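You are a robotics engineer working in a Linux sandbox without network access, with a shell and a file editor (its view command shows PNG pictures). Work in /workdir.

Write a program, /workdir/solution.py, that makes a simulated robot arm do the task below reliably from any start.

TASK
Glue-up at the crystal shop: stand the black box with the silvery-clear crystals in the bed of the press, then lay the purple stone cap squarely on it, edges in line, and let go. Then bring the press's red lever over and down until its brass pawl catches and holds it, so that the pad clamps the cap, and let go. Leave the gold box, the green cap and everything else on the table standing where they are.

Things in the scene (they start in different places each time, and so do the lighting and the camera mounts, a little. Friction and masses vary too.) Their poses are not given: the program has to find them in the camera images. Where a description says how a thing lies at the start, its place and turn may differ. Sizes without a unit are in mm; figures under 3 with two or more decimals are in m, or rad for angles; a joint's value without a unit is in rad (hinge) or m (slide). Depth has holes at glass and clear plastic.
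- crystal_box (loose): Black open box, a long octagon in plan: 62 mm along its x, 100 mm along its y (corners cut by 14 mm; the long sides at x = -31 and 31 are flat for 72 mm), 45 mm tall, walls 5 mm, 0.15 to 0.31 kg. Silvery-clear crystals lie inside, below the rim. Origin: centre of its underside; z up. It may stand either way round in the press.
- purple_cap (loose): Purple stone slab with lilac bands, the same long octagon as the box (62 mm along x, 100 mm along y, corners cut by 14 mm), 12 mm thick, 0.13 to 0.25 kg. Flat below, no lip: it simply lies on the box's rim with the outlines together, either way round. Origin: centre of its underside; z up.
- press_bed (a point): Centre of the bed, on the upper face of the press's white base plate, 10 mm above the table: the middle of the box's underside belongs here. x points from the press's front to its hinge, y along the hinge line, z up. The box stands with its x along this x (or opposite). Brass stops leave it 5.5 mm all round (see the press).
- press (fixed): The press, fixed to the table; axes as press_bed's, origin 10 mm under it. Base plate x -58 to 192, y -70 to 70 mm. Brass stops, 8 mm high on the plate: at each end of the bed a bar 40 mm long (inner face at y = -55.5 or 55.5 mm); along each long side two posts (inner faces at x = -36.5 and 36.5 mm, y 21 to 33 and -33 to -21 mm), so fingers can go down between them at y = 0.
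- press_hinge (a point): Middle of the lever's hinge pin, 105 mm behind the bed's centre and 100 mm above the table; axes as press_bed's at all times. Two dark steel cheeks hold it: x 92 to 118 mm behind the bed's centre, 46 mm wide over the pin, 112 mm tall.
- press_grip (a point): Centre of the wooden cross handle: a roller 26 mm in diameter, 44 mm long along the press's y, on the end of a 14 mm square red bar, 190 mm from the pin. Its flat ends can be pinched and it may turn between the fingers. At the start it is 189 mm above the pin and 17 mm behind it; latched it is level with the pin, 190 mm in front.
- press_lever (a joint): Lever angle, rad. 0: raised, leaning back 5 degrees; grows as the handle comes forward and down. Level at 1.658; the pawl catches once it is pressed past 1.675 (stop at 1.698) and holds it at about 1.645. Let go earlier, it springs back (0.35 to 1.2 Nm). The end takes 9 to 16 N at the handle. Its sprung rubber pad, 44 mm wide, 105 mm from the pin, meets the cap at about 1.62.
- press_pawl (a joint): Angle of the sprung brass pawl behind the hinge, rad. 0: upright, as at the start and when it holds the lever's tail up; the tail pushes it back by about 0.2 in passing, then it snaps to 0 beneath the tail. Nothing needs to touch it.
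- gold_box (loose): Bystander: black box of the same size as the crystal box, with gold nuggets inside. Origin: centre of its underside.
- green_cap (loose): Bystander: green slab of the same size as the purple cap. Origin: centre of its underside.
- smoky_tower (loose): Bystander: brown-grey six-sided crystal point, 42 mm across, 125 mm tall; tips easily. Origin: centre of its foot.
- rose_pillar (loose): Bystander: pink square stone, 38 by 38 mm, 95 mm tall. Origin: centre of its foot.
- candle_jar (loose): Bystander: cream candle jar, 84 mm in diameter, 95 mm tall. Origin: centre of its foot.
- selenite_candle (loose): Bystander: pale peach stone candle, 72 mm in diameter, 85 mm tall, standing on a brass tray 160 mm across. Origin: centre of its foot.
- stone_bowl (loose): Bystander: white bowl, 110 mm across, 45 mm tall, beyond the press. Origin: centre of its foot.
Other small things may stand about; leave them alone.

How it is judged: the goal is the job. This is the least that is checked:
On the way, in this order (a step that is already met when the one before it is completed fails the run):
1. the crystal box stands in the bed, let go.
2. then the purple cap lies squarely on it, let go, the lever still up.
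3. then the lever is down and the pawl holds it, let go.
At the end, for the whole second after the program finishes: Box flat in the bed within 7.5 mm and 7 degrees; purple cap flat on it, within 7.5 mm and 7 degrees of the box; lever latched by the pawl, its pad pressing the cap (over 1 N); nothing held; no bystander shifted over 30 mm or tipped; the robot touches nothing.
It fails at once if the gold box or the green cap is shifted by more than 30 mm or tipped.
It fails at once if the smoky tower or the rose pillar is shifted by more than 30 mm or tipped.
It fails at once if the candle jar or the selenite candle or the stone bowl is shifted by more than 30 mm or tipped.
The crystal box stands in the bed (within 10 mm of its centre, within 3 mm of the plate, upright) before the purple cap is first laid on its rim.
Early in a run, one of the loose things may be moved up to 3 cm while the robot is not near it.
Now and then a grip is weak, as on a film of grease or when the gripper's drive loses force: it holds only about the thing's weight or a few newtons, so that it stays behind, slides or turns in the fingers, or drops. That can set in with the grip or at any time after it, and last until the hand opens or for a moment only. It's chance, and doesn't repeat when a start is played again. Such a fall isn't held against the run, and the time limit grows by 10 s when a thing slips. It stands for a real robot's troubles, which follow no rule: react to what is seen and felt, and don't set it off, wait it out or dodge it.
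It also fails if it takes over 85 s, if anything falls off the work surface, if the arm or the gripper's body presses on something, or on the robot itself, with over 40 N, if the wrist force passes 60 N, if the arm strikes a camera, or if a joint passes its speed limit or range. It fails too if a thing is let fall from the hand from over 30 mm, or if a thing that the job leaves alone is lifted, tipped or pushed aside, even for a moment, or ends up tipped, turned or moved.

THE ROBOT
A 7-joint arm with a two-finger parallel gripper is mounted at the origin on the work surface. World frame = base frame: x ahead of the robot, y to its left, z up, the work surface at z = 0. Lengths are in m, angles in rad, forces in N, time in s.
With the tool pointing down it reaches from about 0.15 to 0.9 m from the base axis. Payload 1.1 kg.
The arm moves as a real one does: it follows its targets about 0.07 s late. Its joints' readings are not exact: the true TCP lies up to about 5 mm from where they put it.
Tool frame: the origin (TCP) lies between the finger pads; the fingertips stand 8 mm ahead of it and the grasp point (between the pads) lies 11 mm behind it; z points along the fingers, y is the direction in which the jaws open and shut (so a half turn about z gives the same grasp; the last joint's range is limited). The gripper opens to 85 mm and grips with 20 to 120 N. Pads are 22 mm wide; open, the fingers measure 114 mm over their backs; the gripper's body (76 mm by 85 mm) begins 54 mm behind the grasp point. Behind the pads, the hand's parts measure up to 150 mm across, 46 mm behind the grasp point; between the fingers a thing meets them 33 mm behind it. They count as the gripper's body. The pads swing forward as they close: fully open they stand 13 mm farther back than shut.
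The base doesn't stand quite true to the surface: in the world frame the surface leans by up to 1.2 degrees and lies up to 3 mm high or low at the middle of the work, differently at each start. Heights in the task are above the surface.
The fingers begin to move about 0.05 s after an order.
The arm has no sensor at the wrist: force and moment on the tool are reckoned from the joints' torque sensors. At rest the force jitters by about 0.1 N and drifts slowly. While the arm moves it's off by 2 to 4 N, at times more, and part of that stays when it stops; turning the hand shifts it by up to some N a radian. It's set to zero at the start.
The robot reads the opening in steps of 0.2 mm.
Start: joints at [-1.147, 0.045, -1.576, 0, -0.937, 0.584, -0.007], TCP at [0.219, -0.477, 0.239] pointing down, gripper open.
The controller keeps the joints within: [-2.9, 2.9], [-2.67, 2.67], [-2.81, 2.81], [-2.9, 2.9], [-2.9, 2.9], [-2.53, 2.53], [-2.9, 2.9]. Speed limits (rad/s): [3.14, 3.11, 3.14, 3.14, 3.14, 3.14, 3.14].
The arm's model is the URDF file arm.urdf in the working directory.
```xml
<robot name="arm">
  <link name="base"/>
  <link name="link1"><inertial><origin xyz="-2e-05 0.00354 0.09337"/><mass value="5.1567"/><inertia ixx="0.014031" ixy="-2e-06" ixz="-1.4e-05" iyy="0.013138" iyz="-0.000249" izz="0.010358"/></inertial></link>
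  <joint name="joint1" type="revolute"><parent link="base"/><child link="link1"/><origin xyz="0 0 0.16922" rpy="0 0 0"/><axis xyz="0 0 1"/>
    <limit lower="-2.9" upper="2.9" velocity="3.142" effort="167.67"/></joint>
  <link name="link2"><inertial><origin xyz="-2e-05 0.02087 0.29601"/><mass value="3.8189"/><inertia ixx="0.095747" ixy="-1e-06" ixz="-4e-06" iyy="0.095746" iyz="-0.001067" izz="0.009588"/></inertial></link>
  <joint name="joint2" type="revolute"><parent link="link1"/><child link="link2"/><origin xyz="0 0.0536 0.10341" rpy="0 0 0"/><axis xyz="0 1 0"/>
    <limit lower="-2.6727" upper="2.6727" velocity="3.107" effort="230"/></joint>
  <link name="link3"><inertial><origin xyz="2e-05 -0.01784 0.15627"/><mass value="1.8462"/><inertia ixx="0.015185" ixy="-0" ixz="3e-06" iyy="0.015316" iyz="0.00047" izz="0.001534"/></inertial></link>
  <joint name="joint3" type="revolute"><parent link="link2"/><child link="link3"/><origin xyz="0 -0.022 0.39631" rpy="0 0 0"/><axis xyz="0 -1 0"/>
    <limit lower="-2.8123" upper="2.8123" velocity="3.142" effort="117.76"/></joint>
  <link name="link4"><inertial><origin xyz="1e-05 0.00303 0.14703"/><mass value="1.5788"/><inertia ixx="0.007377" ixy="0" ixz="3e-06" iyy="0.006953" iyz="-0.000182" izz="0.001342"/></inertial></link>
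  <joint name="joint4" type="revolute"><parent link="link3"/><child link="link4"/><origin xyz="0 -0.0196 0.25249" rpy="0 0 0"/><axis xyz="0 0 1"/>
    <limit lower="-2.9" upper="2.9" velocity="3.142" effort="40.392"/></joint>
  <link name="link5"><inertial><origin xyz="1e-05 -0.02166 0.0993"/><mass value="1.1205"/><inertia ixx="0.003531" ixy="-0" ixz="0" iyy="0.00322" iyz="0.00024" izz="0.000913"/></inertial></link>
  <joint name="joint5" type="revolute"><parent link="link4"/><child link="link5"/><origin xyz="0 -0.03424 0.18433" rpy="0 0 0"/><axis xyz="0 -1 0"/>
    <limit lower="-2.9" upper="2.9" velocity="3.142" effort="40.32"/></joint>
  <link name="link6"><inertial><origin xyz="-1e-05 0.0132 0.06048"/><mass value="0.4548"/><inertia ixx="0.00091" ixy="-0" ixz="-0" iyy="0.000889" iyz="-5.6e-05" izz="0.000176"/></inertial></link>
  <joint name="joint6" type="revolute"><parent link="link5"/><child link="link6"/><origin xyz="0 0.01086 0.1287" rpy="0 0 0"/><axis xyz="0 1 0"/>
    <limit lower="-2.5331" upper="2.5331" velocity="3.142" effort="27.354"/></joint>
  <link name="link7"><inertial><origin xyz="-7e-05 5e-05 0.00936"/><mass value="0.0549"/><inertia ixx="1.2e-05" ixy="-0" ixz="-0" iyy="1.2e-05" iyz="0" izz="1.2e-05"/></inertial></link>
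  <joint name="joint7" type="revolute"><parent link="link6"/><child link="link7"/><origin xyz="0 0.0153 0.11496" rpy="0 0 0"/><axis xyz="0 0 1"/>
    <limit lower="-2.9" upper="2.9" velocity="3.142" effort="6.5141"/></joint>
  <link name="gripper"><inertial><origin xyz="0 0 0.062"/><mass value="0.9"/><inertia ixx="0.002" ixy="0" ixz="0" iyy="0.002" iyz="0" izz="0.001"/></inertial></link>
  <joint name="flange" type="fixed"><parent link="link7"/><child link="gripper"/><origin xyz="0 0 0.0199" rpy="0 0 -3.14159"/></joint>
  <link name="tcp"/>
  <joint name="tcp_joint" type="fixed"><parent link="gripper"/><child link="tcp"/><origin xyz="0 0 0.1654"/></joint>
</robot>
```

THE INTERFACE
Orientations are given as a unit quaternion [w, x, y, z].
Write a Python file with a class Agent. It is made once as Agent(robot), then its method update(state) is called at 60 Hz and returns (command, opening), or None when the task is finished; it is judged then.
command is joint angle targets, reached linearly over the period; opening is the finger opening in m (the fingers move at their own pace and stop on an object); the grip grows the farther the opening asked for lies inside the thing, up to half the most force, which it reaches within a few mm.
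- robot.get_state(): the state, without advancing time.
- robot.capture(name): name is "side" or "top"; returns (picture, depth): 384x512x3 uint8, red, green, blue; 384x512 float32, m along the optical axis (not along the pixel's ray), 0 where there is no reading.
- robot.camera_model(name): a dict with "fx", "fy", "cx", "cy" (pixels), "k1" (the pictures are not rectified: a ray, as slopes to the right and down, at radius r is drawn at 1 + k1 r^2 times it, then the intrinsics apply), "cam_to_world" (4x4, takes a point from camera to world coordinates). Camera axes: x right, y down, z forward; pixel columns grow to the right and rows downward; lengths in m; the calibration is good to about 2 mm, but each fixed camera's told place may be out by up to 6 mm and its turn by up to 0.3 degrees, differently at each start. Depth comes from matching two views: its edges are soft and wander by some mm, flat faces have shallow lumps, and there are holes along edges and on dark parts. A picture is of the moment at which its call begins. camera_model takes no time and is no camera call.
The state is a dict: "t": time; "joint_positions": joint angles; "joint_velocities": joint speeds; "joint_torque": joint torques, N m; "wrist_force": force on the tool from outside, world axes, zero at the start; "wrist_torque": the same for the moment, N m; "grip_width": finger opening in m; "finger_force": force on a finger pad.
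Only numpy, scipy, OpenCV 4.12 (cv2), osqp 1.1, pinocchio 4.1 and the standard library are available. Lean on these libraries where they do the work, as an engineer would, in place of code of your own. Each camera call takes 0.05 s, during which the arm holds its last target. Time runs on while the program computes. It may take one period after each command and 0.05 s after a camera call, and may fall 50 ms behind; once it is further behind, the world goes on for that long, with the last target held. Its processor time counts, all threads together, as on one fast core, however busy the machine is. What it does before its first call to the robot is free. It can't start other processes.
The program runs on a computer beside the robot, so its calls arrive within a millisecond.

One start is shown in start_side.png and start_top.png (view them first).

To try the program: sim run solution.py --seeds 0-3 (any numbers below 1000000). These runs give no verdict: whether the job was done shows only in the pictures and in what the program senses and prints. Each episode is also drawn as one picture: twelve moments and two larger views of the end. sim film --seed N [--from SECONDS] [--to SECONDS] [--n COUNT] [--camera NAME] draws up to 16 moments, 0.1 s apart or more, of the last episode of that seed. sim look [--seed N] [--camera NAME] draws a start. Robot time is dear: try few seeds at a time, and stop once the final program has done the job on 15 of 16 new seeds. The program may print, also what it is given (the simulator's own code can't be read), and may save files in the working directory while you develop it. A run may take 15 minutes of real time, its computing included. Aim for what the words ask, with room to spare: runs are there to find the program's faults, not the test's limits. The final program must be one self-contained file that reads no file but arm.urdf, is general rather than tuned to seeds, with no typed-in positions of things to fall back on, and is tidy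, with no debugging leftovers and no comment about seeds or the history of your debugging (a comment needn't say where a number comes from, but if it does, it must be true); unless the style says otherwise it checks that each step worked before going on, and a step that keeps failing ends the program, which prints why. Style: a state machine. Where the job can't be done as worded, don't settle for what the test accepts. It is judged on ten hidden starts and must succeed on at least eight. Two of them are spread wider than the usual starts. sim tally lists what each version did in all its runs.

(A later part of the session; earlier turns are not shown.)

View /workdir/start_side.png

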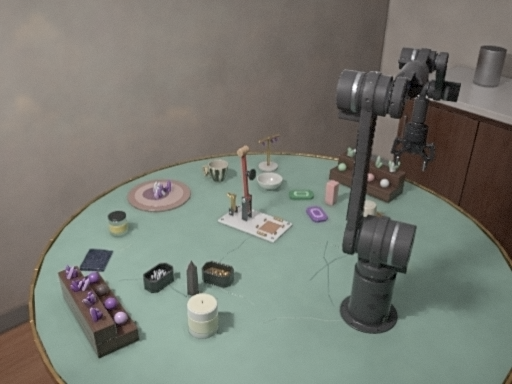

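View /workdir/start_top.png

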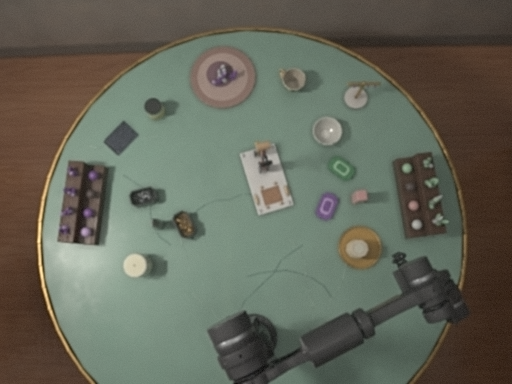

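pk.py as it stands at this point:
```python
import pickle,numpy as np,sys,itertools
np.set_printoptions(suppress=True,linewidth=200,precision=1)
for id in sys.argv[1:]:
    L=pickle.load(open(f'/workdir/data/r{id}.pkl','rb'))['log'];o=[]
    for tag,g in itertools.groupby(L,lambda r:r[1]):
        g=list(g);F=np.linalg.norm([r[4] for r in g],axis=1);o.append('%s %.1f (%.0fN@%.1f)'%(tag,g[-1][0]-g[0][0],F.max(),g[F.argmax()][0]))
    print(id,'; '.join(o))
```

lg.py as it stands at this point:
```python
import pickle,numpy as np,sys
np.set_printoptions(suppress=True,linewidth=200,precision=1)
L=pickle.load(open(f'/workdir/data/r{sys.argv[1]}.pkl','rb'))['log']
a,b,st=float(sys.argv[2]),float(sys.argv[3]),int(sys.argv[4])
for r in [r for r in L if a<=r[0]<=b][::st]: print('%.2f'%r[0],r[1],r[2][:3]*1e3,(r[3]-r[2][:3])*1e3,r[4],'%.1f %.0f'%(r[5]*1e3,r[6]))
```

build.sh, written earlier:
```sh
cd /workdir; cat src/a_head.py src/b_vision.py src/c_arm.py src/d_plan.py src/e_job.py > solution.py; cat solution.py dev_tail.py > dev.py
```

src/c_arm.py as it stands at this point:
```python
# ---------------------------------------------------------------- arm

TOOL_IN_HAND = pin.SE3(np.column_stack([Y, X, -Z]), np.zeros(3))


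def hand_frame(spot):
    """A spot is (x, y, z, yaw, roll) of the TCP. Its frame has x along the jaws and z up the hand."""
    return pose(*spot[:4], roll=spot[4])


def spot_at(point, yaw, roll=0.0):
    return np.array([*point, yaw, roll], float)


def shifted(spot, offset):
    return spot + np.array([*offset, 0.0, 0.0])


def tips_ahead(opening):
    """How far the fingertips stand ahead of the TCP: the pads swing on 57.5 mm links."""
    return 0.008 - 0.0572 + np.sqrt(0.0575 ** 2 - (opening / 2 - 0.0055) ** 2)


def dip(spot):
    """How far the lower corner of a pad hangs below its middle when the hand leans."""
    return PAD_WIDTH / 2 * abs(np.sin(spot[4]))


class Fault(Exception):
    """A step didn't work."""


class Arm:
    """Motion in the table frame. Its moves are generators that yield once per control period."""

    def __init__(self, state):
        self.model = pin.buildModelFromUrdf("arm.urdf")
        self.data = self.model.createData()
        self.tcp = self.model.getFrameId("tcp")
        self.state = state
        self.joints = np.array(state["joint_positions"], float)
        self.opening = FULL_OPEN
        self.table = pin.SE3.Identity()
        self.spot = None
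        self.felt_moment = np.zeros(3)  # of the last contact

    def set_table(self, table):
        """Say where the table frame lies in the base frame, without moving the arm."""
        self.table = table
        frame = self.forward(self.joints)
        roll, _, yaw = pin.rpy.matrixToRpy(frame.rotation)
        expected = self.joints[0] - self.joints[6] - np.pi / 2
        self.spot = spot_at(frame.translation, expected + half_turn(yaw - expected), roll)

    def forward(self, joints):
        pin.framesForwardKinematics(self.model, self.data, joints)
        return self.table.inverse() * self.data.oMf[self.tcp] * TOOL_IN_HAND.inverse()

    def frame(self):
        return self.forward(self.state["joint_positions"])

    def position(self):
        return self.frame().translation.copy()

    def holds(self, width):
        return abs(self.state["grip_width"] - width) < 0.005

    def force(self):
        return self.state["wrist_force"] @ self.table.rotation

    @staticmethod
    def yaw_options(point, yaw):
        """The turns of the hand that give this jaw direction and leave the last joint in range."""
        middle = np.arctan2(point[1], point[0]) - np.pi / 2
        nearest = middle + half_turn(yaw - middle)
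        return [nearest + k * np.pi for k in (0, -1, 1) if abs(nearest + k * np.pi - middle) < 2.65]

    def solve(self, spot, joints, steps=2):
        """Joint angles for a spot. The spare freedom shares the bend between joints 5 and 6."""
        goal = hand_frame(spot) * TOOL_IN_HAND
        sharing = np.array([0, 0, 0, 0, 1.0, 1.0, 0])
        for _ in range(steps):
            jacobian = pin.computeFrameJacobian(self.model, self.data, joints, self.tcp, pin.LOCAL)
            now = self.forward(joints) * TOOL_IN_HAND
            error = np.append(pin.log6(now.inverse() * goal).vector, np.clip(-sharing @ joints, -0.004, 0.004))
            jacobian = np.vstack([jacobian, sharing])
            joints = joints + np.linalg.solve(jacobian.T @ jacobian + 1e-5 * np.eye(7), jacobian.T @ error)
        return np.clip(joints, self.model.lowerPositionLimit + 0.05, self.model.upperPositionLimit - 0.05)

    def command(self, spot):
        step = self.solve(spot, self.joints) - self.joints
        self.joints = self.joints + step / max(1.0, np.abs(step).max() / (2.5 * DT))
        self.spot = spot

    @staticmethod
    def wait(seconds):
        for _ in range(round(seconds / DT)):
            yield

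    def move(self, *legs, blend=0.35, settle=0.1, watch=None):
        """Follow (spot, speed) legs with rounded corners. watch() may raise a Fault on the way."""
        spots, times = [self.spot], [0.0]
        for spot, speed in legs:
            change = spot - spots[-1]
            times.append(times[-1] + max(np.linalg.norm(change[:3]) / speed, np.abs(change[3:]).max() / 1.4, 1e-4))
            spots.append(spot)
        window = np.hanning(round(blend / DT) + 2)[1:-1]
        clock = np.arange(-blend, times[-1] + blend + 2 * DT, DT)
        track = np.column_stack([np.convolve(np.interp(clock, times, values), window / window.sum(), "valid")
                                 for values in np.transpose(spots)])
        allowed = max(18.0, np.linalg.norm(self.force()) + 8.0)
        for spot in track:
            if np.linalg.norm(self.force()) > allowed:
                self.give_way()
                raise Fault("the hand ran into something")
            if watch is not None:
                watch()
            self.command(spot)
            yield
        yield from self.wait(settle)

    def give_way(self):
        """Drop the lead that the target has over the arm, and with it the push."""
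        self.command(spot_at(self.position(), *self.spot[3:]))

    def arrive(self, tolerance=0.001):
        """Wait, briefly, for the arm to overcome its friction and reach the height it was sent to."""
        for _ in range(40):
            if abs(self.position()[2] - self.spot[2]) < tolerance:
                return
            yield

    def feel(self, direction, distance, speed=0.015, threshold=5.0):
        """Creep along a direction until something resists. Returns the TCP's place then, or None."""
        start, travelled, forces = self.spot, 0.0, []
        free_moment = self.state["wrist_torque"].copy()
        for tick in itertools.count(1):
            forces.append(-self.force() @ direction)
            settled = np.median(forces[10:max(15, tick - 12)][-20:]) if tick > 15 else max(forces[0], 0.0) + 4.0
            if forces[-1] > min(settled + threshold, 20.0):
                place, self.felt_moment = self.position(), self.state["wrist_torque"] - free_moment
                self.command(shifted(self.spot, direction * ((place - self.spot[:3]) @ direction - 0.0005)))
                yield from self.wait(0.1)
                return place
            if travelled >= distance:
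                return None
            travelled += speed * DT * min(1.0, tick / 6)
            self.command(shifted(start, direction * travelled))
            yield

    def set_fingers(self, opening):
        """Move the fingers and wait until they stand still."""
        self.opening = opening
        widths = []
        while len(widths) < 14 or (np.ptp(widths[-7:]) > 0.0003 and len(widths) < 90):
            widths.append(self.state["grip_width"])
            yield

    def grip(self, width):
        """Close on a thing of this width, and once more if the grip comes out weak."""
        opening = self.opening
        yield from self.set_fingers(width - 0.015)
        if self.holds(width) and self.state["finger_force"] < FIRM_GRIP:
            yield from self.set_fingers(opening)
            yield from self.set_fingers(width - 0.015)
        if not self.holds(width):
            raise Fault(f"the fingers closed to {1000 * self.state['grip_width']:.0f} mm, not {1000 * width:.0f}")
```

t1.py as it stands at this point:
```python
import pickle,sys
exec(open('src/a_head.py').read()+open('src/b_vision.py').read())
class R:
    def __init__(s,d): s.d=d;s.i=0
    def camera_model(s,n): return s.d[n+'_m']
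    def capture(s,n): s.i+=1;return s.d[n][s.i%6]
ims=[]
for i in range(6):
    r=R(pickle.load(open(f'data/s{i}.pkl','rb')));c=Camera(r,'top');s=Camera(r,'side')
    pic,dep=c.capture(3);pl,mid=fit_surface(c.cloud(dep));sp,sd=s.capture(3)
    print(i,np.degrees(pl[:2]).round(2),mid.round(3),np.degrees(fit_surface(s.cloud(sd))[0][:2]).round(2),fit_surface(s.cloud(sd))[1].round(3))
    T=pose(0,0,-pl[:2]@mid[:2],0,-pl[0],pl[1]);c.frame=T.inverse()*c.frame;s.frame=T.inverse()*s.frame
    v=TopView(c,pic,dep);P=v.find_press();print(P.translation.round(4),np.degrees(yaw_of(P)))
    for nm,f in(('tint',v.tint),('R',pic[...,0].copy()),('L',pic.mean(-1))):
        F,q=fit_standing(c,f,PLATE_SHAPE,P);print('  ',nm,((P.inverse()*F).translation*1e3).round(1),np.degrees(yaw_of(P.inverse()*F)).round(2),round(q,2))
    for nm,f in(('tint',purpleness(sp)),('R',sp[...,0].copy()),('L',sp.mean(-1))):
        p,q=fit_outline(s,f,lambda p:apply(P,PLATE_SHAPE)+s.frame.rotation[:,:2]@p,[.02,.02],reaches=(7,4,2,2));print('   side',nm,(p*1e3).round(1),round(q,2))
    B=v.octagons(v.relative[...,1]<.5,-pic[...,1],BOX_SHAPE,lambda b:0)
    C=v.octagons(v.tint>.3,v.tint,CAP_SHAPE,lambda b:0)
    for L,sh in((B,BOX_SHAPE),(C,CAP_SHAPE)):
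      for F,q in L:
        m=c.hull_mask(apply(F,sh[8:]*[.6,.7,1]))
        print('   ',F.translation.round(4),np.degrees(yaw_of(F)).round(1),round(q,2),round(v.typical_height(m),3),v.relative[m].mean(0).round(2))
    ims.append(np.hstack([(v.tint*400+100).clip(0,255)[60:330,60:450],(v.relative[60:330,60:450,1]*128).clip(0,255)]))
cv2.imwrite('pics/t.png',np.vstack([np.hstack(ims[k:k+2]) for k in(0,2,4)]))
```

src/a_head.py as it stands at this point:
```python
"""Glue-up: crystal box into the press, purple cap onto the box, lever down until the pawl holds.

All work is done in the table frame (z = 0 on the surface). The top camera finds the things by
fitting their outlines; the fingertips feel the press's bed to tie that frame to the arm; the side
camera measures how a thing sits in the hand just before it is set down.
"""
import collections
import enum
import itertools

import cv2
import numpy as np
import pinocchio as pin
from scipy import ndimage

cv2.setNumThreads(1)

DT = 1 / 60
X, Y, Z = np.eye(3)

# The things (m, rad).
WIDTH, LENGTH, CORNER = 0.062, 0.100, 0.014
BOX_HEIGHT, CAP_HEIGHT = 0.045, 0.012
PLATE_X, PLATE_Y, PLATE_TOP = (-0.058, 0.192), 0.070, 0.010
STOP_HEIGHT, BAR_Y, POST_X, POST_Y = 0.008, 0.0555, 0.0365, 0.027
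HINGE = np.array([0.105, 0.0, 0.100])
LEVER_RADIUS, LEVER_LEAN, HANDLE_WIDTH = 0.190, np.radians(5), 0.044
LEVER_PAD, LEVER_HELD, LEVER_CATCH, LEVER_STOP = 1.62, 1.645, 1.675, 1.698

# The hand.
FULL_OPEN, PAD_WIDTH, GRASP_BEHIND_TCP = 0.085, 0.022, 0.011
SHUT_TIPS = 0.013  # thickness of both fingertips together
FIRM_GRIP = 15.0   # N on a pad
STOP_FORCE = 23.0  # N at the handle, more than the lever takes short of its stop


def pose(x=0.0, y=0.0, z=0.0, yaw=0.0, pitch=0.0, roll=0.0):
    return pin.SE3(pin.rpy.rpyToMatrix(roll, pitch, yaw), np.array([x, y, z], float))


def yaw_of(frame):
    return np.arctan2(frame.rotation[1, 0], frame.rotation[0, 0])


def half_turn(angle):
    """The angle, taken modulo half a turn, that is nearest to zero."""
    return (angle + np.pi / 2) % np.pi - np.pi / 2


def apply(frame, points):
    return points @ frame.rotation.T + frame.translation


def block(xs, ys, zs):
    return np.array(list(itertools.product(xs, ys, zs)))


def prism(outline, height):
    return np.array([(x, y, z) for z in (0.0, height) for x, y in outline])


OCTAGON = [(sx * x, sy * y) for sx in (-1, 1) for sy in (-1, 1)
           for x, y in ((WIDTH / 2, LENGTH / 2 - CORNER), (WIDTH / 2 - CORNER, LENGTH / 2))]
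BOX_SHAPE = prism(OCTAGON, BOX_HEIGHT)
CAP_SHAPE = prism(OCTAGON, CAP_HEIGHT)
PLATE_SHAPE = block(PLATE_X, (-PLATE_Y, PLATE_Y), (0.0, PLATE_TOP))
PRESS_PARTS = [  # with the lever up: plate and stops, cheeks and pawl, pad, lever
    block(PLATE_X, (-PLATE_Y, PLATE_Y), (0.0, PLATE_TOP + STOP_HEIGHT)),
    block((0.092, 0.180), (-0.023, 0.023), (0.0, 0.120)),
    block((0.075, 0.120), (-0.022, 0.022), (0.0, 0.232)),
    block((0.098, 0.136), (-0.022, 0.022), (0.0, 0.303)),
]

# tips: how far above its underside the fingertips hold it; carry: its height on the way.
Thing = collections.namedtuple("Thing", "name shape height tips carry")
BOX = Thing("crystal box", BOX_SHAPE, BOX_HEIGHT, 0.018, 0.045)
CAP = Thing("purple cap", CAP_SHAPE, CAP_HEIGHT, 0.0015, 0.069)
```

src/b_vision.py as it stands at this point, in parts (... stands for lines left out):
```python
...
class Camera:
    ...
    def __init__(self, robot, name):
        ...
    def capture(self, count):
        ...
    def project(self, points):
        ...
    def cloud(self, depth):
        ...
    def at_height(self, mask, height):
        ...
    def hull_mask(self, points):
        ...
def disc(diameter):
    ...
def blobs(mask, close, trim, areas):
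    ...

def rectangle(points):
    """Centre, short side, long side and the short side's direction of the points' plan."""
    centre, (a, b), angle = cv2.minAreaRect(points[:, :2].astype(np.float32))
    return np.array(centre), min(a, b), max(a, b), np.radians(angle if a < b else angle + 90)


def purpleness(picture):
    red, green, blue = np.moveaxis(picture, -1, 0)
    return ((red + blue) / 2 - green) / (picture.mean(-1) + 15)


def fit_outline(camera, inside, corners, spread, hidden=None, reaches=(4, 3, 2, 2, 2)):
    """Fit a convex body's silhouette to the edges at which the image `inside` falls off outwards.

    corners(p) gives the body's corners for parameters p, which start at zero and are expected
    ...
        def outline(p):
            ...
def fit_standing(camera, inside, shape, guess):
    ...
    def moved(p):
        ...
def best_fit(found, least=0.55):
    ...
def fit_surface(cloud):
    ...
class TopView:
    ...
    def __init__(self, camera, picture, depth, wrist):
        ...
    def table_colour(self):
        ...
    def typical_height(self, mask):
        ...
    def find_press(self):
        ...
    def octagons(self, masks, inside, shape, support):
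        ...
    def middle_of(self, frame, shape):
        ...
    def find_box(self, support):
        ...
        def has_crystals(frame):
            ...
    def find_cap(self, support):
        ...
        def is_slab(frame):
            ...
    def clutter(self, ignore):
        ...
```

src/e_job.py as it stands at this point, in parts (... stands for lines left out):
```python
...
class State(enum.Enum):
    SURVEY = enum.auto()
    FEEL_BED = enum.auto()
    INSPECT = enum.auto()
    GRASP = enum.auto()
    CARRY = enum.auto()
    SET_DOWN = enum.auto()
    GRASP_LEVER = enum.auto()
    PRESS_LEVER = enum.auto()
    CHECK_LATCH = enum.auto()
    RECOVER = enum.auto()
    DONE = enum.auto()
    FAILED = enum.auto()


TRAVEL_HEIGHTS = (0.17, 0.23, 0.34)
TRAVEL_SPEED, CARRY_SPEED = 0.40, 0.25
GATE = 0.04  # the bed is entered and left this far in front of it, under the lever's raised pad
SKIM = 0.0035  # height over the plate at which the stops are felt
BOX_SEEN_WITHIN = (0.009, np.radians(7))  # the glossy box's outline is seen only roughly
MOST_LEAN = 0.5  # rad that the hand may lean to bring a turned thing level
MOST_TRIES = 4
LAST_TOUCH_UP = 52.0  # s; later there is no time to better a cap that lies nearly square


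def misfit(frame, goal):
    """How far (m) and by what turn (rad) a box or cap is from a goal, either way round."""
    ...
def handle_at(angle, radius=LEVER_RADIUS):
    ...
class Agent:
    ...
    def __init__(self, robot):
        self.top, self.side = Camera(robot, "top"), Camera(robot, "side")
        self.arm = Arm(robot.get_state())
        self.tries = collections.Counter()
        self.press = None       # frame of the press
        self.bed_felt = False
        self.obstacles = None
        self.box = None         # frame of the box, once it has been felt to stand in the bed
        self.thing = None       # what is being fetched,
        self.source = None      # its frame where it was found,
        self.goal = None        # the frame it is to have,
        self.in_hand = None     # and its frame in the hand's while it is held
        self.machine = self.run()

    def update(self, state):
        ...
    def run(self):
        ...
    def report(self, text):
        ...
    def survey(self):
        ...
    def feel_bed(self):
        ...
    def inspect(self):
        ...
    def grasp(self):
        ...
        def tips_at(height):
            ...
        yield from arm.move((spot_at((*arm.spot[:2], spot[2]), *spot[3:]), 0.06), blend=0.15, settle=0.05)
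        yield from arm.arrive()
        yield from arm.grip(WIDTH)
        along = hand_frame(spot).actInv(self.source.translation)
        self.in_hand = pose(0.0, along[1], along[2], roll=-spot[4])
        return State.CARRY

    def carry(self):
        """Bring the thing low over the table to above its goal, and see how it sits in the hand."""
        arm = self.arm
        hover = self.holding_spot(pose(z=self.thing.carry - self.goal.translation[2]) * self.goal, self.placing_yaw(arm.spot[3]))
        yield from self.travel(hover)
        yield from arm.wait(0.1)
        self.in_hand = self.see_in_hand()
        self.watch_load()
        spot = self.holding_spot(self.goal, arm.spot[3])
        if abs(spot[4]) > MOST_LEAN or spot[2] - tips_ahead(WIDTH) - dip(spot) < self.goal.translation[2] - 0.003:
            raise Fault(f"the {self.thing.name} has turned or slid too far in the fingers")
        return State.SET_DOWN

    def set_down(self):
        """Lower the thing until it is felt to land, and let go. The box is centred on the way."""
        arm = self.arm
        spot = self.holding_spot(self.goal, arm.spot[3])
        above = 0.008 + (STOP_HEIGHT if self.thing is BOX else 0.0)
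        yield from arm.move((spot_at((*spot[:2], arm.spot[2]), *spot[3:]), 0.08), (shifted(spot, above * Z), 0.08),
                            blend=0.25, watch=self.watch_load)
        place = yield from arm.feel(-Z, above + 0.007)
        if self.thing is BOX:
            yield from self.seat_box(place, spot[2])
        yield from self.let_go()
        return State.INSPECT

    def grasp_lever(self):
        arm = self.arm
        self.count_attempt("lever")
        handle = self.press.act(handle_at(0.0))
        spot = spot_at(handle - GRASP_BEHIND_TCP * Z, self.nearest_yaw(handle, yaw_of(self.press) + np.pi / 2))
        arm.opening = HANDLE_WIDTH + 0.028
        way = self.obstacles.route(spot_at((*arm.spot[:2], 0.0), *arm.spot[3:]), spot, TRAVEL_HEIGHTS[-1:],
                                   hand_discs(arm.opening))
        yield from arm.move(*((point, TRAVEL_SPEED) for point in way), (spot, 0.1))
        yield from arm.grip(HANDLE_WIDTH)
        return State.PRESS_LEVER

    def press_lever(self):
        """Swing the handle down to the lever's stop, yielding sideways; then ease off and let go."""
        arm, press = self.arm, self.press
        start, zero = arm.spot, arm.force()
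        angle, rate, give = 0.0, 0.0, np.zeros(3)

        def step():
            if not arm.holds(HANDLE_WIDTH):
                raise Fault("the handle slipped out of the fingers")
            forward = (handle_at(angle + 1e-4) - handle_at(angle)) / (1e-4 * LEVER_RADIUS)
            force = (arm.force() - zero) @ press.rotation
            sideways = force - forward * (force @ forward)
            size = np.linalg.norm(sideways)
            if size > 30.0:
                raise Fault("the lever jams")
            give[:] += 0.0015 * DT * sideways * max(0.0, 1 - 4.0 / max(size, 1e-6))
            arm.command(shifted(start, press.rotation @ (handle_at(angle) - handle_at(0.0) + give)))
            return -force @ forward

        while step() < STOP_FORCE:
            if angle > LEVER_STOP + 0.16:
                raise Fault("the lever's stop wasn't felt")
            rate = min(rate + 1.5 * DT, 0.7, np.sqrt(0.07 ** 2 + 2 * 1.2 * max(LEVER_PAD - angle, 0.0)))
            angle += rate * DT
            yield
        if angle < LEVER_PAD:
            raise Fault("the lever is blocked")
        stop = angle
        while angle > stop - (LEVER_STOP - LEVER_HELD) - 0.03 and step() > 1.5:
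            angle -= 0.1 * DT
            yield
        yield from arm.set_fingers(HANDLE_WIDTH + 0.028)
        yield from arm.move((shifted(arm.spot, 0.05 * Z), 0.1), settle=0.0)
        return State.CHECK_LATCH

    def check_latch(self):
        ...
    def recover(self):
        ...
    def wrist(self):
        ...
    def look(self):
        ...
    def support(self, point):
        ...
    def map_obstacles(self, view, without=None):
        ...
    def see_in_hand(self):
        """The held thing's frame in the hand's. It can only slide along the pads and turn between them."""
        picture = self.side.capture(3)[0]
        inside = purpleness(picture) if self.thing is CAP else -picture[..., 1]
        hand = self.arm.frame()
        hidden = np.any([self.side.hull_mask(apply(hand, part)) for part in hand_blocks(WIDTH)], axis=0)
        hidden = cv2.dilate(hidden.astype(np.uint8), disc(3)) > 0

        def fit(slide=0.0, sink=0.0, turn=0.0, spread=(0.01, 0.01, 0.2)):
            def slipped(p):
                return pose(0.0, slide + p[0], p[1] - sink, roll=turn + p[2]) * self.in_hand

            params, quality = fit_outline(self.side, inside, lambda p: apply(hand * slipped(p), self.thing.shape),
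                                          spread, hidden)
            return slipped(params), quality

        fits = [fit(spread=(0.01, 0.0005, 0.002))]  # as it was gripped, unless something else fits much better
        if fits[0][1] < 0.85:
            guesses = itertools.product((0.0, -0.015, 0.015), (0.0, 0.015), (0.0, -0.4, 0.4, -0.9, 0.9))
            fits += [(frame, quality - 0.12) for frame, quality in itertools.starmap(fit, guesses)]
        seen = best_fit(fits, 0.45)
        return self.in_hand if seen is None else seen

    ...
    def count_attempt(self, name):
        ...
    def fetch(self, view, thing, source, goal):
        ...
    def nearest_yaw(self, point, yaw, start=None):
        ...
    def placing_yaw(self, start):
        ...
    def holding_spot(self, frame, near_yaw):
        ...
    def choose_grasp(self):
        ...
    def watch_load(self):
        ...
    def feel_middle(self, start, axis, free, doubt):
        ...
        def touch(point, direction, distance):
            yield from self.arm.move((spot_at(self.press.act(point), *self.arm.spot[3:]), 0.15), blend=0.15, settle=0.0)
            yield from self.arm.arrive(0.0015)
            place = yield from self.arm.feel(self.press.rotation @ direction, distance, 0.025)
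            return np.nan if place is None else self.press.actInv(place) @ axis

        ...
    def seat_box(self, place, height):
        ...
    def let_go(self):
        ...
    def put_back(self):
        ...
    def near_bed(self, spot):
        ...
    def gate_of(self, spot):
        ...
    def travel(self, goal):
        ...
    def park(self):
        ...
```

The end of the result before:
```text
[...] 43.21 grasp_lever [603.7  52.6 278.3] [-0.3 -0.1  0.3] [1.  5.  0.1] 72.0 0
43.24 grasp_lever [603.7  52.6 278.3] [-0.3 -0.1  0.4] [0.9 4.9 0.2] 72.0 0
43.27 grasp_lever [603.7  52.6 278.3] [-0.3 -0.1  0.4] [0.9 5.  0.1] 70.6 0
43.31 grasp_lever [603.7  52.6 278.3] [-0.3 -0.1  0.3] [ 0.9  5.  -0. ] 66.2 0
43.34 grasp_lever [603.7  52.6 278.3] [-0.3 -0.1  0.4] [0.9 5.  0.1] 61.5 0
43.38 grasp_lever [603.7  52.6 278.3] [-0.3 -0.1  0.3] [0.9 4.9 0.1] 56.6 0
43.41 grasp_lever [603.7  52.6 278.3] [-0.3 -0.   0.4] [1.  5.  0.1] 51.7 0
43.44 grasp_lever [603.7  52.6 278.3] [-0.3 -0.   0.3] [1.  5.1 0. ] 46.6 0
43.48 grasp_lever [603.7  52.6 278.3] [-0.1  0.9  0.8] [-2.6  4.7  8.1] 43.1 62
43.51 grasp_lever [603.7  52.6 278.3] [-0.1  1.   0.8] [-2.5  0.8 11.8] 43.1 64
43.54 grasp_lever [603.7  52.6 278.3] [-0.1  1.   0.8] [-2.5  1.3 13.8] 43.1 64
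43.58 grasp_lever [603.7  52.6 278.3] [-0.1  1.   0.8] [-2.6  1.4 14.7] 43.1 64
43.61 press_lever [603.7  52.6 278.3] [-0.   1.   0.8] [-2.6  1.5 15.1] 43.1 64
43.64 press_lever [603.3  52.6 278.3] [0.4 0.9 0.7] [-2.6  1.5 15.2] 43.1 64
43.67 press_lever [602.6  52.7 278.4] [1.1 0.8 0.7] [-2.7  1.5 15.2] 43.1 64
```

```bash
cd /workdir; python3 - <<'E'
s=open('src/c_arm.py').read()
a=s.index("    def grip(")
s=s[:a]+'''    def squeeze(self, width):
        """Close on a thing, slowly as the pads meet it."""
        while self.opening > width - 0.005:
            self.opening -= DT * (0.12 if self.opening > width + 0.004 else 0.025)
            yield
        yield from self.set_fingers(width - 0.015)

    def grip(self, width):
        """Grip a thing of this width, and once more if the grip comes out weak."""
        opening = self.opening
        yield from self.squeeze(width)
        if self.holds(width) and self.state["finger_force"] < FIRM_GRIP:
            yield from self.set_fingers(opening)
            yield from self.squeeze(width)
        if not self.holds(width):
            raise Fault(f"the fingers closed to {1000 * self.state['grip_width']:.0f} mm, not {1000 * width:.0f}")


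'''
s=s.replace("def arrive(self, tolerance=0.001)","def arrive(self)").replace("< tolerance:\n                return\n","< 0.0015:\n                return\n").replace("for _ in range(40):","for _ in range(30):")
s=s.replace("len(widths) < 14","len(widths) < 12").replace("widths[-7:]","widths[-5:]")
open('src/c_arm.py','w').write(s)
s=open('src/a_head.py').read()
s=s.replace("0.0015, 0.069","0.002, 0.069").replace("STOP_FORCE = 23.0  # N at the handle, more than the lever takes short of its stop\n","")
open('src/a_head.py','w').write(s)
s=open('src/b_vision.py').read()
s=s.replace('''def purpleness(picture):
    red, green, blue = np.moveaxis(picture, -1, 0)
    return ((red + blue) / 2 - green) / (picture.mean(-1) + 15)
''','''def magenta(picture):
    return picture @ np.array([0.5, -1.0, 0.5], np.float32)


def purpleness(picture):
    """Magenta as a share of the brightness, which shadows hardly change."""
    return magenta(picture) / (picture.mean(-1) + 15)
''')
open('src/b_vision.py','w').write(s)
s=open('src/e_job.py').read()
s=s.replace("arrive(0.0015)","arrive()").replace("inside = purpleness(picture) if","inside = magenta(picture) if")
a=s.index("    def carry(");b=s.index("    def set_down(")
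s=s[:a]+'''    def carry(self):
        """Bring the thing low over the table, show it to the side camera, and hold it over its goal."""
        arm, raised = self.arm, self.thing.carry * Z
        if not self.near_bed(arm.spot):
            point = self.press.act(raised - SHOW * X)
            sight = point - self.side.frame.translation
            yaw = self.nearest_yaw(point, np.arctan2(sight[1], sight[0]), self.placing_yaw(arm.spot[3]))
            yield from self.travel(self.holding_spot(pose(*point, yaw), yaw))
            self.in_hand = self.see_in_hand()
        spot = self.holding_spot(self.goal, self.placing_yaw(arm.spot[3]))
        if abs(spot[4]) > MOST_LEAN or spot[2] - tips_ahead(WIDTH) - dip(spot) < self.goal.translation[2] - 0.003:
            raise Fault(f"the {self.thing.name} has turned or slid too far in the fingers")
        yield from self.travel(shifted(spot, raised - self.goal.translation[2] * Z))
        return State.SET_DOWN

'''+s[b:]
s=s.replace('''        yield from arm.move((spot_at((*spot[:2], arm.spot[2]), *spot[3:]), 0.08), (shifted(spot, above * Z), 0.08),
                            blend=0.25, watch=self.watch_load)
''','''        yield from arm.move((shifted(spot, above * Z), 0.06), blend=0.2, settle=0.05, watch=self.watch_load)
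''')
s=s.replace("MOST_LEAN =","SHOW = 0.09  # a held thing is shown to the side camera this far in front of the bed\nMOST_LEAN =",1)
s=s.replace("        yield from arm.grip(HANDLE_WIDTH)\n","        self.idle_force = arm.force()\n        yield from arm.grip(HANDLE_WIDTH)\n")
s=s.replace("start, zero = arm.spot, arm.force()","start = arm.spot").replace("arm.force() - zero","arm.force() - self.idle_force")
s=s.replace("        self.machine =","        self.idle_force = None  # the force reading before the handle was gripped\n        self.machine =")
s=s.replace('''        while step() < STOP_FORCE:
''','''        pushes = collections.deque([0.0], maxlen=12)
        while pushes[-1] < 32.0 and not (angle > LEVER_CATCH and pushes[-1] > max(pushes[0] + 6.0, 15.0)):
            pushes.append(step())
''').replace("np.sqrt(0.07 ** 2 + 2 * 1.2 * max(LEVER_PAD - angle, 0.0))","np.sqrt(0.055 ** 2 + 2 * 1.2 * max(LEVER_HELD - angle, 0.0))")
s=s.replace('''        stop = angle
''','''        stop = angle
        angle -= 0.004
''')
open('src/e_job.py','w').write(s)
E
sh build.sh; sim run dev.py --seeds 2-3
```

```text
seed 2: ran (54.81 s, 0.96 s of it while the program computed)
  peaks (forces smoothed over 0.04 s; joint_speed as a share of its limit): {'wrist_N': 31.32, 'joint_speed': 0.55}
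  printed:
    id 9764
      10.6 felt table ([-11.3, -4.2, -4.4], [0.7, -0.3, 0.0]) press ([443.8, 61.5, 0.0], [0.0, 0.0, -14.1])
      grasp slide 0 roll 0.00 open 85 gap 17
      17.2 grasped ([555.9, 291.3, 0.0], [0.0, -0.0, 8.3]) 0.06125 61
      in hand ([0.0, 0.0, -20.3], [0.0, -0.0, 0.0]) -> ([0.0, 1.4, -20.5], [0.0, -0.0, 0.0]) q 0.76 0.76
      box was off by 3.8
      25.8 landed ([0.7, 0.3, 10.0], [0.0, -0.0, 0.0])
      grasp slide 0 roll 0.00 open 85 gap 45
      33.5 grasped ([539.7, -301.3, 0.1], [0.0, -0.0, 53.1]) 0.06027 64
      in hand ([0.0, 0.0, -4.3], [0.0, -0.0, 0.0]) -> ([0.0, 0.2, -8.1], [-1.0, -0.0, 0.0]) q 0.80 0.88
      39.6 landed ([0.7, 0.3, 10.0], [0.0, -0.0, 0.0])
     41.6 s  the cap lies on the box, seen 1.0 mm and 0.4 deg off
     53.3 s  the job is done
seed 3: ran (56.33 s, 1.12 s of it while the program computed)
  peaks (forces smoothed over 0.04 s; joint_speed as a share of its limit): {'wrist_N': 31.47, 'joint_speed': 0.54}
  printed:
    id 5545
      11.8 felt table ([-3.5, 1.4, -13.4], [0.1, -1.1, 0.0]) press ([465.2, 80.8, 0.0], [0.0, -0.0, 2.6])
      grasp slide 0 roll 0.00 open 85 gap 92
      18.1 grasped ([407.0, -296.8, 0.0], [0.0, -0.0, 23.7]) 0.06125 61
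      in hand ([0.0, 0.0, -20.3], [0.0, -0.0, 0.0]) -> ([0.0, -2.4, -20.5], [0.0, -0.0, 0.0]) q 0.86 0.86
      box was off by 3.6
      26.9 landed ([0.1, -0.0, 10.0], [0.0, -0.0, 0.0])
      grasp slide 0 roll 0.00 open 85 gap 58
      35.0 grasped ([631.2, -300.1, -0.5], [0.0, -0.0, 78.4]) 0.06027 64
      in hand ([0.0, 0.0, -4.3], [0.0, -0.0, 0.0]) -> ([0.0, 1.0, -4.7], [0.0, -0.0, 0.0]) q 0.96 0.96
      41.0 landed ([0.1, -0.0, 10.0], [0.0, -0.0, 0.0])
     43.0 s  the cap lies on the box, seen 2.7 mm and 1.3 deg off
     54.8 s  the job is done
seed 2 drawn, picture: /workdir/pics/film_14_2.png
seed 3 drawn, picture: /workdir/pics/film_14_3.png
2 run
```

```bash
cd /workdir; python3 ov.py 9764 5545; python3 pk.py 9764 5545; python3 lg.py 9764 45 52 8;  python3 lg.py 5545 20.5 27 6
```

View /workdir/pics/t.png

```text
9764 feel_bed 10.5 (28N@5.5); inspect 2.0 (4N@11.0); grasp 4.5 (19N@16.9); carry 3.9 (17N@17.2); set_down 4.8 (22N@23.0); inspect 2.2 (5N@27.8); grasp 5.5 (16N@32.1); carry 4.4 (5N@36.1); set_down 1.7 (16N@39.3); inspect 2.0 (4N@40.5); grasp_lever 3.7 (16N@45.0); press_lever 6.8 (32N@50.2); check_latch 1.2 (4N@52.6)
5545 feel_bed 11.7 (22N@5.8); inspect 2.1 (5N@12.7); grasp 4.2 (21N@17.8); carry 4.1 (17N@18.1); set_down 4.8 (27N@26.6); inspect 2.2 (5N@27.6); grasp 5.8 (13N@33.6); carry 4.5 (7N@38.4); set_down 1.4 (15N@40.6); inspect 2.0 (5N@42.1); grasp_lever 3.8 (14N@46.5); press_lever 6.8 (31N@51.7); check_latch 1.2 (5N@53.8)
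45.01 grasp_lever [561.7  31.8 278.3] [-0.3 -0.   0.3] [-6.1  0.3 14.6] 43.4 60
45.14 grasp_lever [561.7  31.8 278.3] [-0.3 -0.   0.3] [-6.   0.4 14.4] 43.4 60
45.27 press_lever [561.7  31.8 278.8] [-0.2 -0.  -0.2] [-6.   0.4 14.3] 43.4 60
45.41 press_lever [558.4  32.5 280.9] [ 3.  -0.6 -2.3] [-5.3 -1.3 11. ] 43.4 59
45.54 press_lever [550.1  34.5 281.2] [ 8.5 -2.  -2.3] [ 5.8 -3.1 -5.5] 43.1 61
45.67 press_lever [536.9  37.7 280.7] [12.2 -2.8 -1.4] [ 7.2 -3.2 -5.6] 43.1 62
45.81 press_lever [520.   41.9 278.7] [14.5 -3.3  0.3] [ 7.6 -1.  -4.3] 43.1 62
45.94 press_lever [503.2  46.2 275.2] [14.5 -3.2  1.9] [ 7.3 -1.1 -2.8] 43.1 62
46.08 press_lever [486.7  50.3 270.2] [14.6 -3.2  3.5] [ 8.4 -4.3 -0.6] 43.1 63
46.21 press_lever [470.7  54.3 263.7] [14.5 -3.1  5. ] [ 7.4 -2.6  1.5] 43.1 63
46.34 press_lever [455.3  58.2 255.8] [14.1 -2.9  6.5] [ 6.5 -2.3  4.2] 43.1 64
46.48 press_lever [440.7  61.8 246.3] [13.4 -2.7  7.9] [ 6.1 -1.9  8.6] 43.1 65
46.61 press_lever [427.   65.3 235.6] [12.5 -2.4  9. ] [ 0.9 -0.7  8.8] 43.1 65
46.74 press_lever [414.1  68.5 224. ] [11.6 -2.2  9.7] [ 0.  -0.3 10.4] 43.1 66
46.88 press_lever [402.3  71.5 211.1] [10.6 -1.9 10.4] [ 1.9  0.2 11.2] 43.1 67
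47.01 press_lever [391.7  74.1 197.1] [ 9.5 -1.6 11. ] [ 0.5  0.5 11.6] 43.1 67
47.14 press_lever [382.4  76.5 182.2] [ 8.3 -1.4 11.4] [-2.5  0.6 10.8] 43.1 68
47.27 press_lever [374.4  78.6 166.5] [ 7.2 -1.2 11.7] [-2.   1.3 11.6] 43.1 69
47.41 press_lever [368.   80.2 150. ] [ 5.9 -0.9 12.1] [-2.7  1.  13.2] 43.1 70
47.54 press_lever [362.9  81.6 133.1] [ 4.7 -0.8 12.3] [-3.6  1.8 11.6] 43.1 70
47.67 press_lever [360.   82.4 117.4] [ 3.4 -0.4 12.3] [-4.   2.2 11.1] 43.1 71
47.81 press_lever [358.3  83.  105.6] [ 2.3 -0.4  9.8] [-5.2  3.8 10.4] 43.1 72
47.94 press_lever [357.7  83.3  98. ] [ 1.5 -0.3  7. ] [-3.4  2.4 10.1] 43.1 72
48.08 press_lever [357.5  83.4  94.5] [ 1.1 -0.3  4.3] [-4.1  3.2 10.3] 43.1 72
48.21 press_lever [357.4  83.5  93.2] [ 1.  -0.3  3.5] [-3.8  1.7 10. ] 43.1 72
48.34 press_lever [357.4  83.5  91.8] [ 1.  -0.3  3.6] [-3.9  2.2 10.1] 43.1 72
48.48 press_lever [357.4  83.5  90.4] [ 0.9 -0.3  3.6] [-3.7  1.7 10.2] 43.1 73
48.61 press_lever [357.4  83.5  89. ] [ 0.9 -0.3  3.6] [-4.2  1.6 11.1] 43.1 73
48.74 press_lever [357.3  83.5  87.6] [ 0.9 -0.3  3.7] [-4.6  1.8 10.7] 43.1 73
48.88 press_lever [357.2  83.6  86.2] [ 0.9 -0.3  3.7] [-4.8  1.5 11.3] 43.1 73
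49.01 press_lever [357.2  83.6  84.8] [ 0.9 -0.3  3.7] [-5.   1.8 11.7] 43.1 73
49.14 press_lever [357.1  83.6  83.4] [ 0.9 -0.4  3.7] [-4.8  1.8 11. ] 43.1 73
49.27 press_lever [357.1  83.6  82. ] [ 0.9 -0.4  3.7] [-5.1  1.5 11.1] 43.1 73
49.41 press_lever [357.1  83.7  80.6] [ 1.  -0.4  3.7] [-5.5  0.5 12.6] 43.1 73
49.54 press_lever [357.   83.6  79.2] [ 1.  -0.4  4. ] [-5.8  0.7 13.4] 43.1 73
49.67 press_lever [357.   83.6  77.8] [ 1.1 -0.4  4.1] [-5.9  0.9 14. ] 43.1 74
49.81 press_lever [356.9  83.7  76.4] [ 1.2 -0.4  4.1] [-6.   1.3 14.2] 43.1 74
49.94 press_lever [356.9  83.6  75. ] [ 1.2 -0.4  4.2] [-6.1  0.8 15.3] 43.1 74
50.08 press_lever [356.9  83.6  73.6] [ 1.2 -0.4  4.3] [-6.5  0.5 15.6] 43.1 74
50.21 press_lever [356.4  83.6  74.4] [ 1.7 -0.4  2.7] [-10.2   0.3  29.8] 43.1 75
50.34 press_lever [355.6  83.6  76.9] [ 2.6 -0.3  0.5] [-7.9 -1.7 15.5] 43.1 74
50.48 press_lever [355.3  83.6  79.4] [ 2.9 -0.3 -0.7] [-2.6 -1.1 12. ] 43.1 73
50.61 press_lever [355.2  83.6  81.9] [ 3.  -0.3 -1.8] [ 2.7 -1.5  8.4] 43.1 73
50.74 press_lever [355.5  83.5  84.5] [ 2.6 -0.2 -2.8] [ 7.2 -2.   4.3] 43.1 73
50.88 press_lever [356.1  83.4  86.4] [ 2.  -0.  -2.7] [ 8.5 -2.7  1.3] 43.1 72
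51.01 press_lever [356.1  83.4  86.4] [-0.6 -0.5 -2.5] [0.3 2.2 0. ] 58.8 0
51.14 press_lever [356.1  83.4  86.4] [-1.1 -0.6 -2.1] [ 0.6  2.5 -0.1] 72.0 0
51.27 press_lever [356.1  83.4  86.4] [-0.4 -0.3 -1.1] [ 0.5  2.6 -0.9] 72.0 0
51.41 press_lever [356.1  83.4  90. ] [-0.4  0.1 -3.5] [ 0.8  2.2 -1.3] 72.0 0
51.54 press_lever [356.1  83.4 101.4] [-1.   0.2 -8.2] [ 1.8  2.1 -1. ] 72.0 0
51.67 press_lever [356.1  83.4 114.7] [ 0.   0.3 -7.7] [-0.5  0.4 -0.3] 72.0 0
51.81 press_lever [356.1  83.4 127.8] [ 0.4  0.2 -6.9] [-0.5  0.8 -1.5] 72.0 0
51.94 press_lever [356.1  83.4 135.5] [ 0.6  0.2 -2.8] [0.1 1.  0.1] 72.0 0
20.50 carry [375.3  76.7  65.3] [3.2 2.7 3.2] [ 0.  -1.5 -4.9] 61.0 65
20.75 carry [375.3  76.7  65.3] [1.4 1.1 1.7] [-0.3 -1.7 -3.7] 61.0 65
20.85 carry [375.7  76.7  65.4] [0.6 0.6 1.4] [-0.3 -1.7 -4.1] 61.0 65
20.95 carry [379.2  76.7  65.5] [-3.3  0.2  0.4] [ 0.5 -1.3 -3. ] 61.0 65
21.05 carry [386.7  76.7  65.5] [-10.2  -0.5  -1.8] [-0.7 -1.5 -3.3] 61.0 65
21.15 carry [395.4  76.7  65.5] [-12.6  -0.9  -2.2] [-1.4 -2.3 -2.8] 61.0 65
21.25 carry [404.   76.6  65.5] [-13.5  -1.1  -2.2] [-1.1 -3.  -2.7] 61.0 65
21.35 carry [412.7  76.6  65.5] [-13.6  -1.2  -2.3] [ 0.6 -2.3 -3.3] 61.0 65
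21.45 carry [421.6  76.6  65.5] [-13.8  -1.2  -2.3] [ 0.2 -2.  -3.4] 61.0 65
21.55 carry [431.5  76.9  65.5] [-14.7  -1.4  -2.3] [-0.7 -1.9 -3.4] 61.0 65
21.65 carry [442.3  77.3  65.5] [-15.5  -1.6  -2.2] [-0.7 -1.6 -3.6] 61.0 65
21.75 carry [453.2  77.8  65.5] [-14.   -1.4  -1.8] [-1.  -0.7 -2.6] 61.0 65
21.85 carry [461.7  78.2  65.5] [-9.3 -0.9 -1. ] [ 0.9  0.  -1.9] 61.0 65
21.95 carry [465.   78.4  65.5] [-3.3 -0.5 -0.7] [ 0.2 -1.6 -2.4] 61.0 65
22.05 carry [465.3  78.4  65.5] [-0.7 -0.3 -0.6] [ 0.3 -0.9 -3.5] 61.0 65
22.15 carry [465.3  78.4  65.5] [-0.7 -0.3 -0.6] [-0.2 -1.  -3.5] 61.0 65
22.25 set_down [465.3  78.4  65.4] [-0.6 -0.3 -0.4] [-0.2 -0.9 -3.5] 61.0 65
22.35 set_down [465.3  78.4  62. ] [ 0.  -0.2  3. ] [-0.6 -1.1 -3. ] 61.0 65
22.45 set_down [465.3  78.4  56. ] [2.9 0.3 7.5] [-0.6 -0.4 -2.5] 61.0 65
22.55 set_down [465.3  78.4  50.1] [3.3 0.4 7.6] [-0.2 -1.3 -2.4] 61.0 65
22.65 set_down [465.3  78.4  46.7] [1.3 0.1 3.5] [-0.1 -2.2 -3.4] 61.0 65
22.75 set_down [465.3  78.4  46.5] [-0.2 -0.2 -0.2] [ 0.4 -1.4 -2.8] 61.0 65
22.85 set_down [465.3  78.4  46.1] [-0.  -0.2  0.1] [ 0.5 -1.  -2.6] 61.0 65
22.95 set_down [465.3  78.4  44.7] [ 0.5 -0.1  1.5] [ 1. -1. -2.] 61.0 65
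23.05 set_down [465.3  78.4  43.2] [ 0.7 -0.   1.9] [ 1.4 -1.3 -2.3] 61.0 65
23.15 set_down [465.3  78.4  41.7] [ 0.3 -0.1  1.5] [ 1.  -0.7 -2.5] 61.0 65
23.25 set_down [465.3  78.4  40.2] [ 0.1 -0.1  1.3] [ 1.4 -0.2 -2.5] 61.0 65
23.35 set_down [465.3  78.4  38.7] [ 0.1 -0.1  1.2] [ 1.7 -1.  -2.5] 61.0 65
23.45 set_down [465.3  78.4  37.2] [ 0.1 -0.1  1.2] [ 1.4 -0.9 -3.1] 61.0 65
23.55 set_down [465.3  78.4  35.7] [ 0.  -0.1  1.2] [ 1.2 -0.9 -3.3] 61.0 65
23.65 set_down [465.3  78.4  34.2] [ 0.  -0.1  1.2] [ 1.6 -0.7 -3.3] 61.0 65
23.75 set_down [465.3  78.4  32.7] [ 0.  -0.1  1.2] [ 0.9 -0.3 -3. ] 61.0 65
23.85 set_down [465.3  78.4  31.2] [ 0.  -0.1  1.2] [ 0.2 -0.5 -2.4] 61.0 65
23.95 set_down [465.3  78.4  31.3] [ 0.  -0.1 -0.5] [ 0.1 -1.   6.9] 61.0 67
24.05 set_down [465.3  78.4  31.3] [ 0.1 -0.1 -0.5] [-2.2 -1.2 17.4] 61.0 68
24.15 set_down [465.3  78.4  33.3] [ 0.1 -0.1 -2.5] [-2.3 -1.2 17.4] 61.0 68
24.25 set_down [465.3  78.4  34.3] [ 0.2 -0.1 -3.3] [-0.  -0.1 -2.1] 61.0 65
24.35 set_down [465.3  78.4  34.3] [ 0.  -0.1 -3.1] [ 0.2  0.2 -2.3] 61.0 65
24.45 set_down [465.3  78.4  34.3] [-0.8 -0.3 -2.7] [ 0.2 -0.2 -2.8] 61.0 65
24.55 set_down [465.3  78.4  34.3] [-0.9 -0.3 -2. ] [ 0.3 -0.3 -2.9] 61.0 65
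24.65 set_down [465.3  78.4  34.3] [-1.  -0.4 -1.5] [ 0.5 -0.2 -3. ] 61.0 65
24.75 set_down [465.2  80.3  34.3] [-1.  -2.2 -1.2] [ 0.2 -0.3 -3. ] 61.0 65
24.85 set_down [465.1  82.8  34.3] [-0.7 -3.5 -0.8] [-0.1 -0.6 -3.6] 61.0 65
24.95 set_down [465.2  79.9  34.3] [-0.6  0.4 -0.2] [ 0.4 -5.9 -4.5] 61.0 65
25.05 set_down [465.2  79.7  34.3] [-0.5  0.5 -0.2] [ 0.1 -0.2 -3.2] 61.0 65
25.15 set_down [465.4  76.6  34.3] [-0.6  3.1 -0.1] [-0.3  0.9 -3.3] 61.0 65
25.25 set_down [465.4  76.2  34.3] [0.1 1.1 0.2] [-0.   0.7 -3.6] 61.0 65
25.35 set_down [465.5  74.2  34.3] [0.2 2.1 0.4] [-0.3  0.6 -3.5] 61.0 65
25.45 set_down [465.6  71.7  34.3] [0.6 2.4 0.7] [-0.4  0.7 -3.4] 61.0 65
25.55 set_down [465.7  69.2  34.3] [1.1 2.2 1. ] [-0.3  0.6 -4. ] 61.0 65
25.65 set_down [465.7  69.6  34.3] [ 1.7 -0.4  1.4] [-1.9  8.  -2.7] 61.0 65
25.75 set_down [465.7  69.6  34.3] [ 1.4 -0.3  1.2] [-0.1  0.5 -3.6] 61.0 66
25.85 set_down [465.6  70.7  34.3] [ 0.9 -1.4  0.8] [ 0.5 -0.5 -3.5] 61.0 66
25.95 set_down [465.5  74.4  34.3] [ 0.5 -3.4  0.7] [ 0.9 -0.9 -3.9] 61.0 66
26.05 set_down [465.4  74.8  34.3] [-0.  -0.4  0.7] [-0.2 -1.  -4.6] 61.0 66
26.15 set_down [465.4  74.8  34.3] [-0.1  0.3  0.7] [ 0.1 -0.7 -4.5] 61.0 66
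26.25 set_down [465.4  74.8  33.5] [-0.1  0.1  1.6] [-0.1 -0.8 -4.6] 61.0 66
26.35 set_down [465.4  74.8  32. ] [-0.2  0.   2.7] [-0.4 -0.6 -4.2] 61.0 66
26.45 set_down [465.4  74.8  30.5] [0.2 0.  2.6] [ 0.1 -0.3 -3.8] 61.0 66
26.55 set_down [465.4  74.8  29. ] [ 0.  -0.   1.9] [ 0.7 -0.4 -3.9] 61.0 66
26.65 set_down [465.4  74.8  31.3] [ 0.1 -0.  -0.6] [-2.6 -0.5 25.8] 61.0 69
26.75 set_down [465.4  74.8  31.3] [-0.3 -0.1 -1. ] [-2.6 -1.  -3.5] 64.7 0
26.85 set_down [465.4  74.8  31.3] [-0.2 -0.1 -1. ] [-0.6 -1.  -3. ] 77.4 0
26.95 inspect [465.4  74.8  31.3] [-0.2 -0.1 -0.9] [ 0.2 -0.9 -2.5] 77.9 0
```

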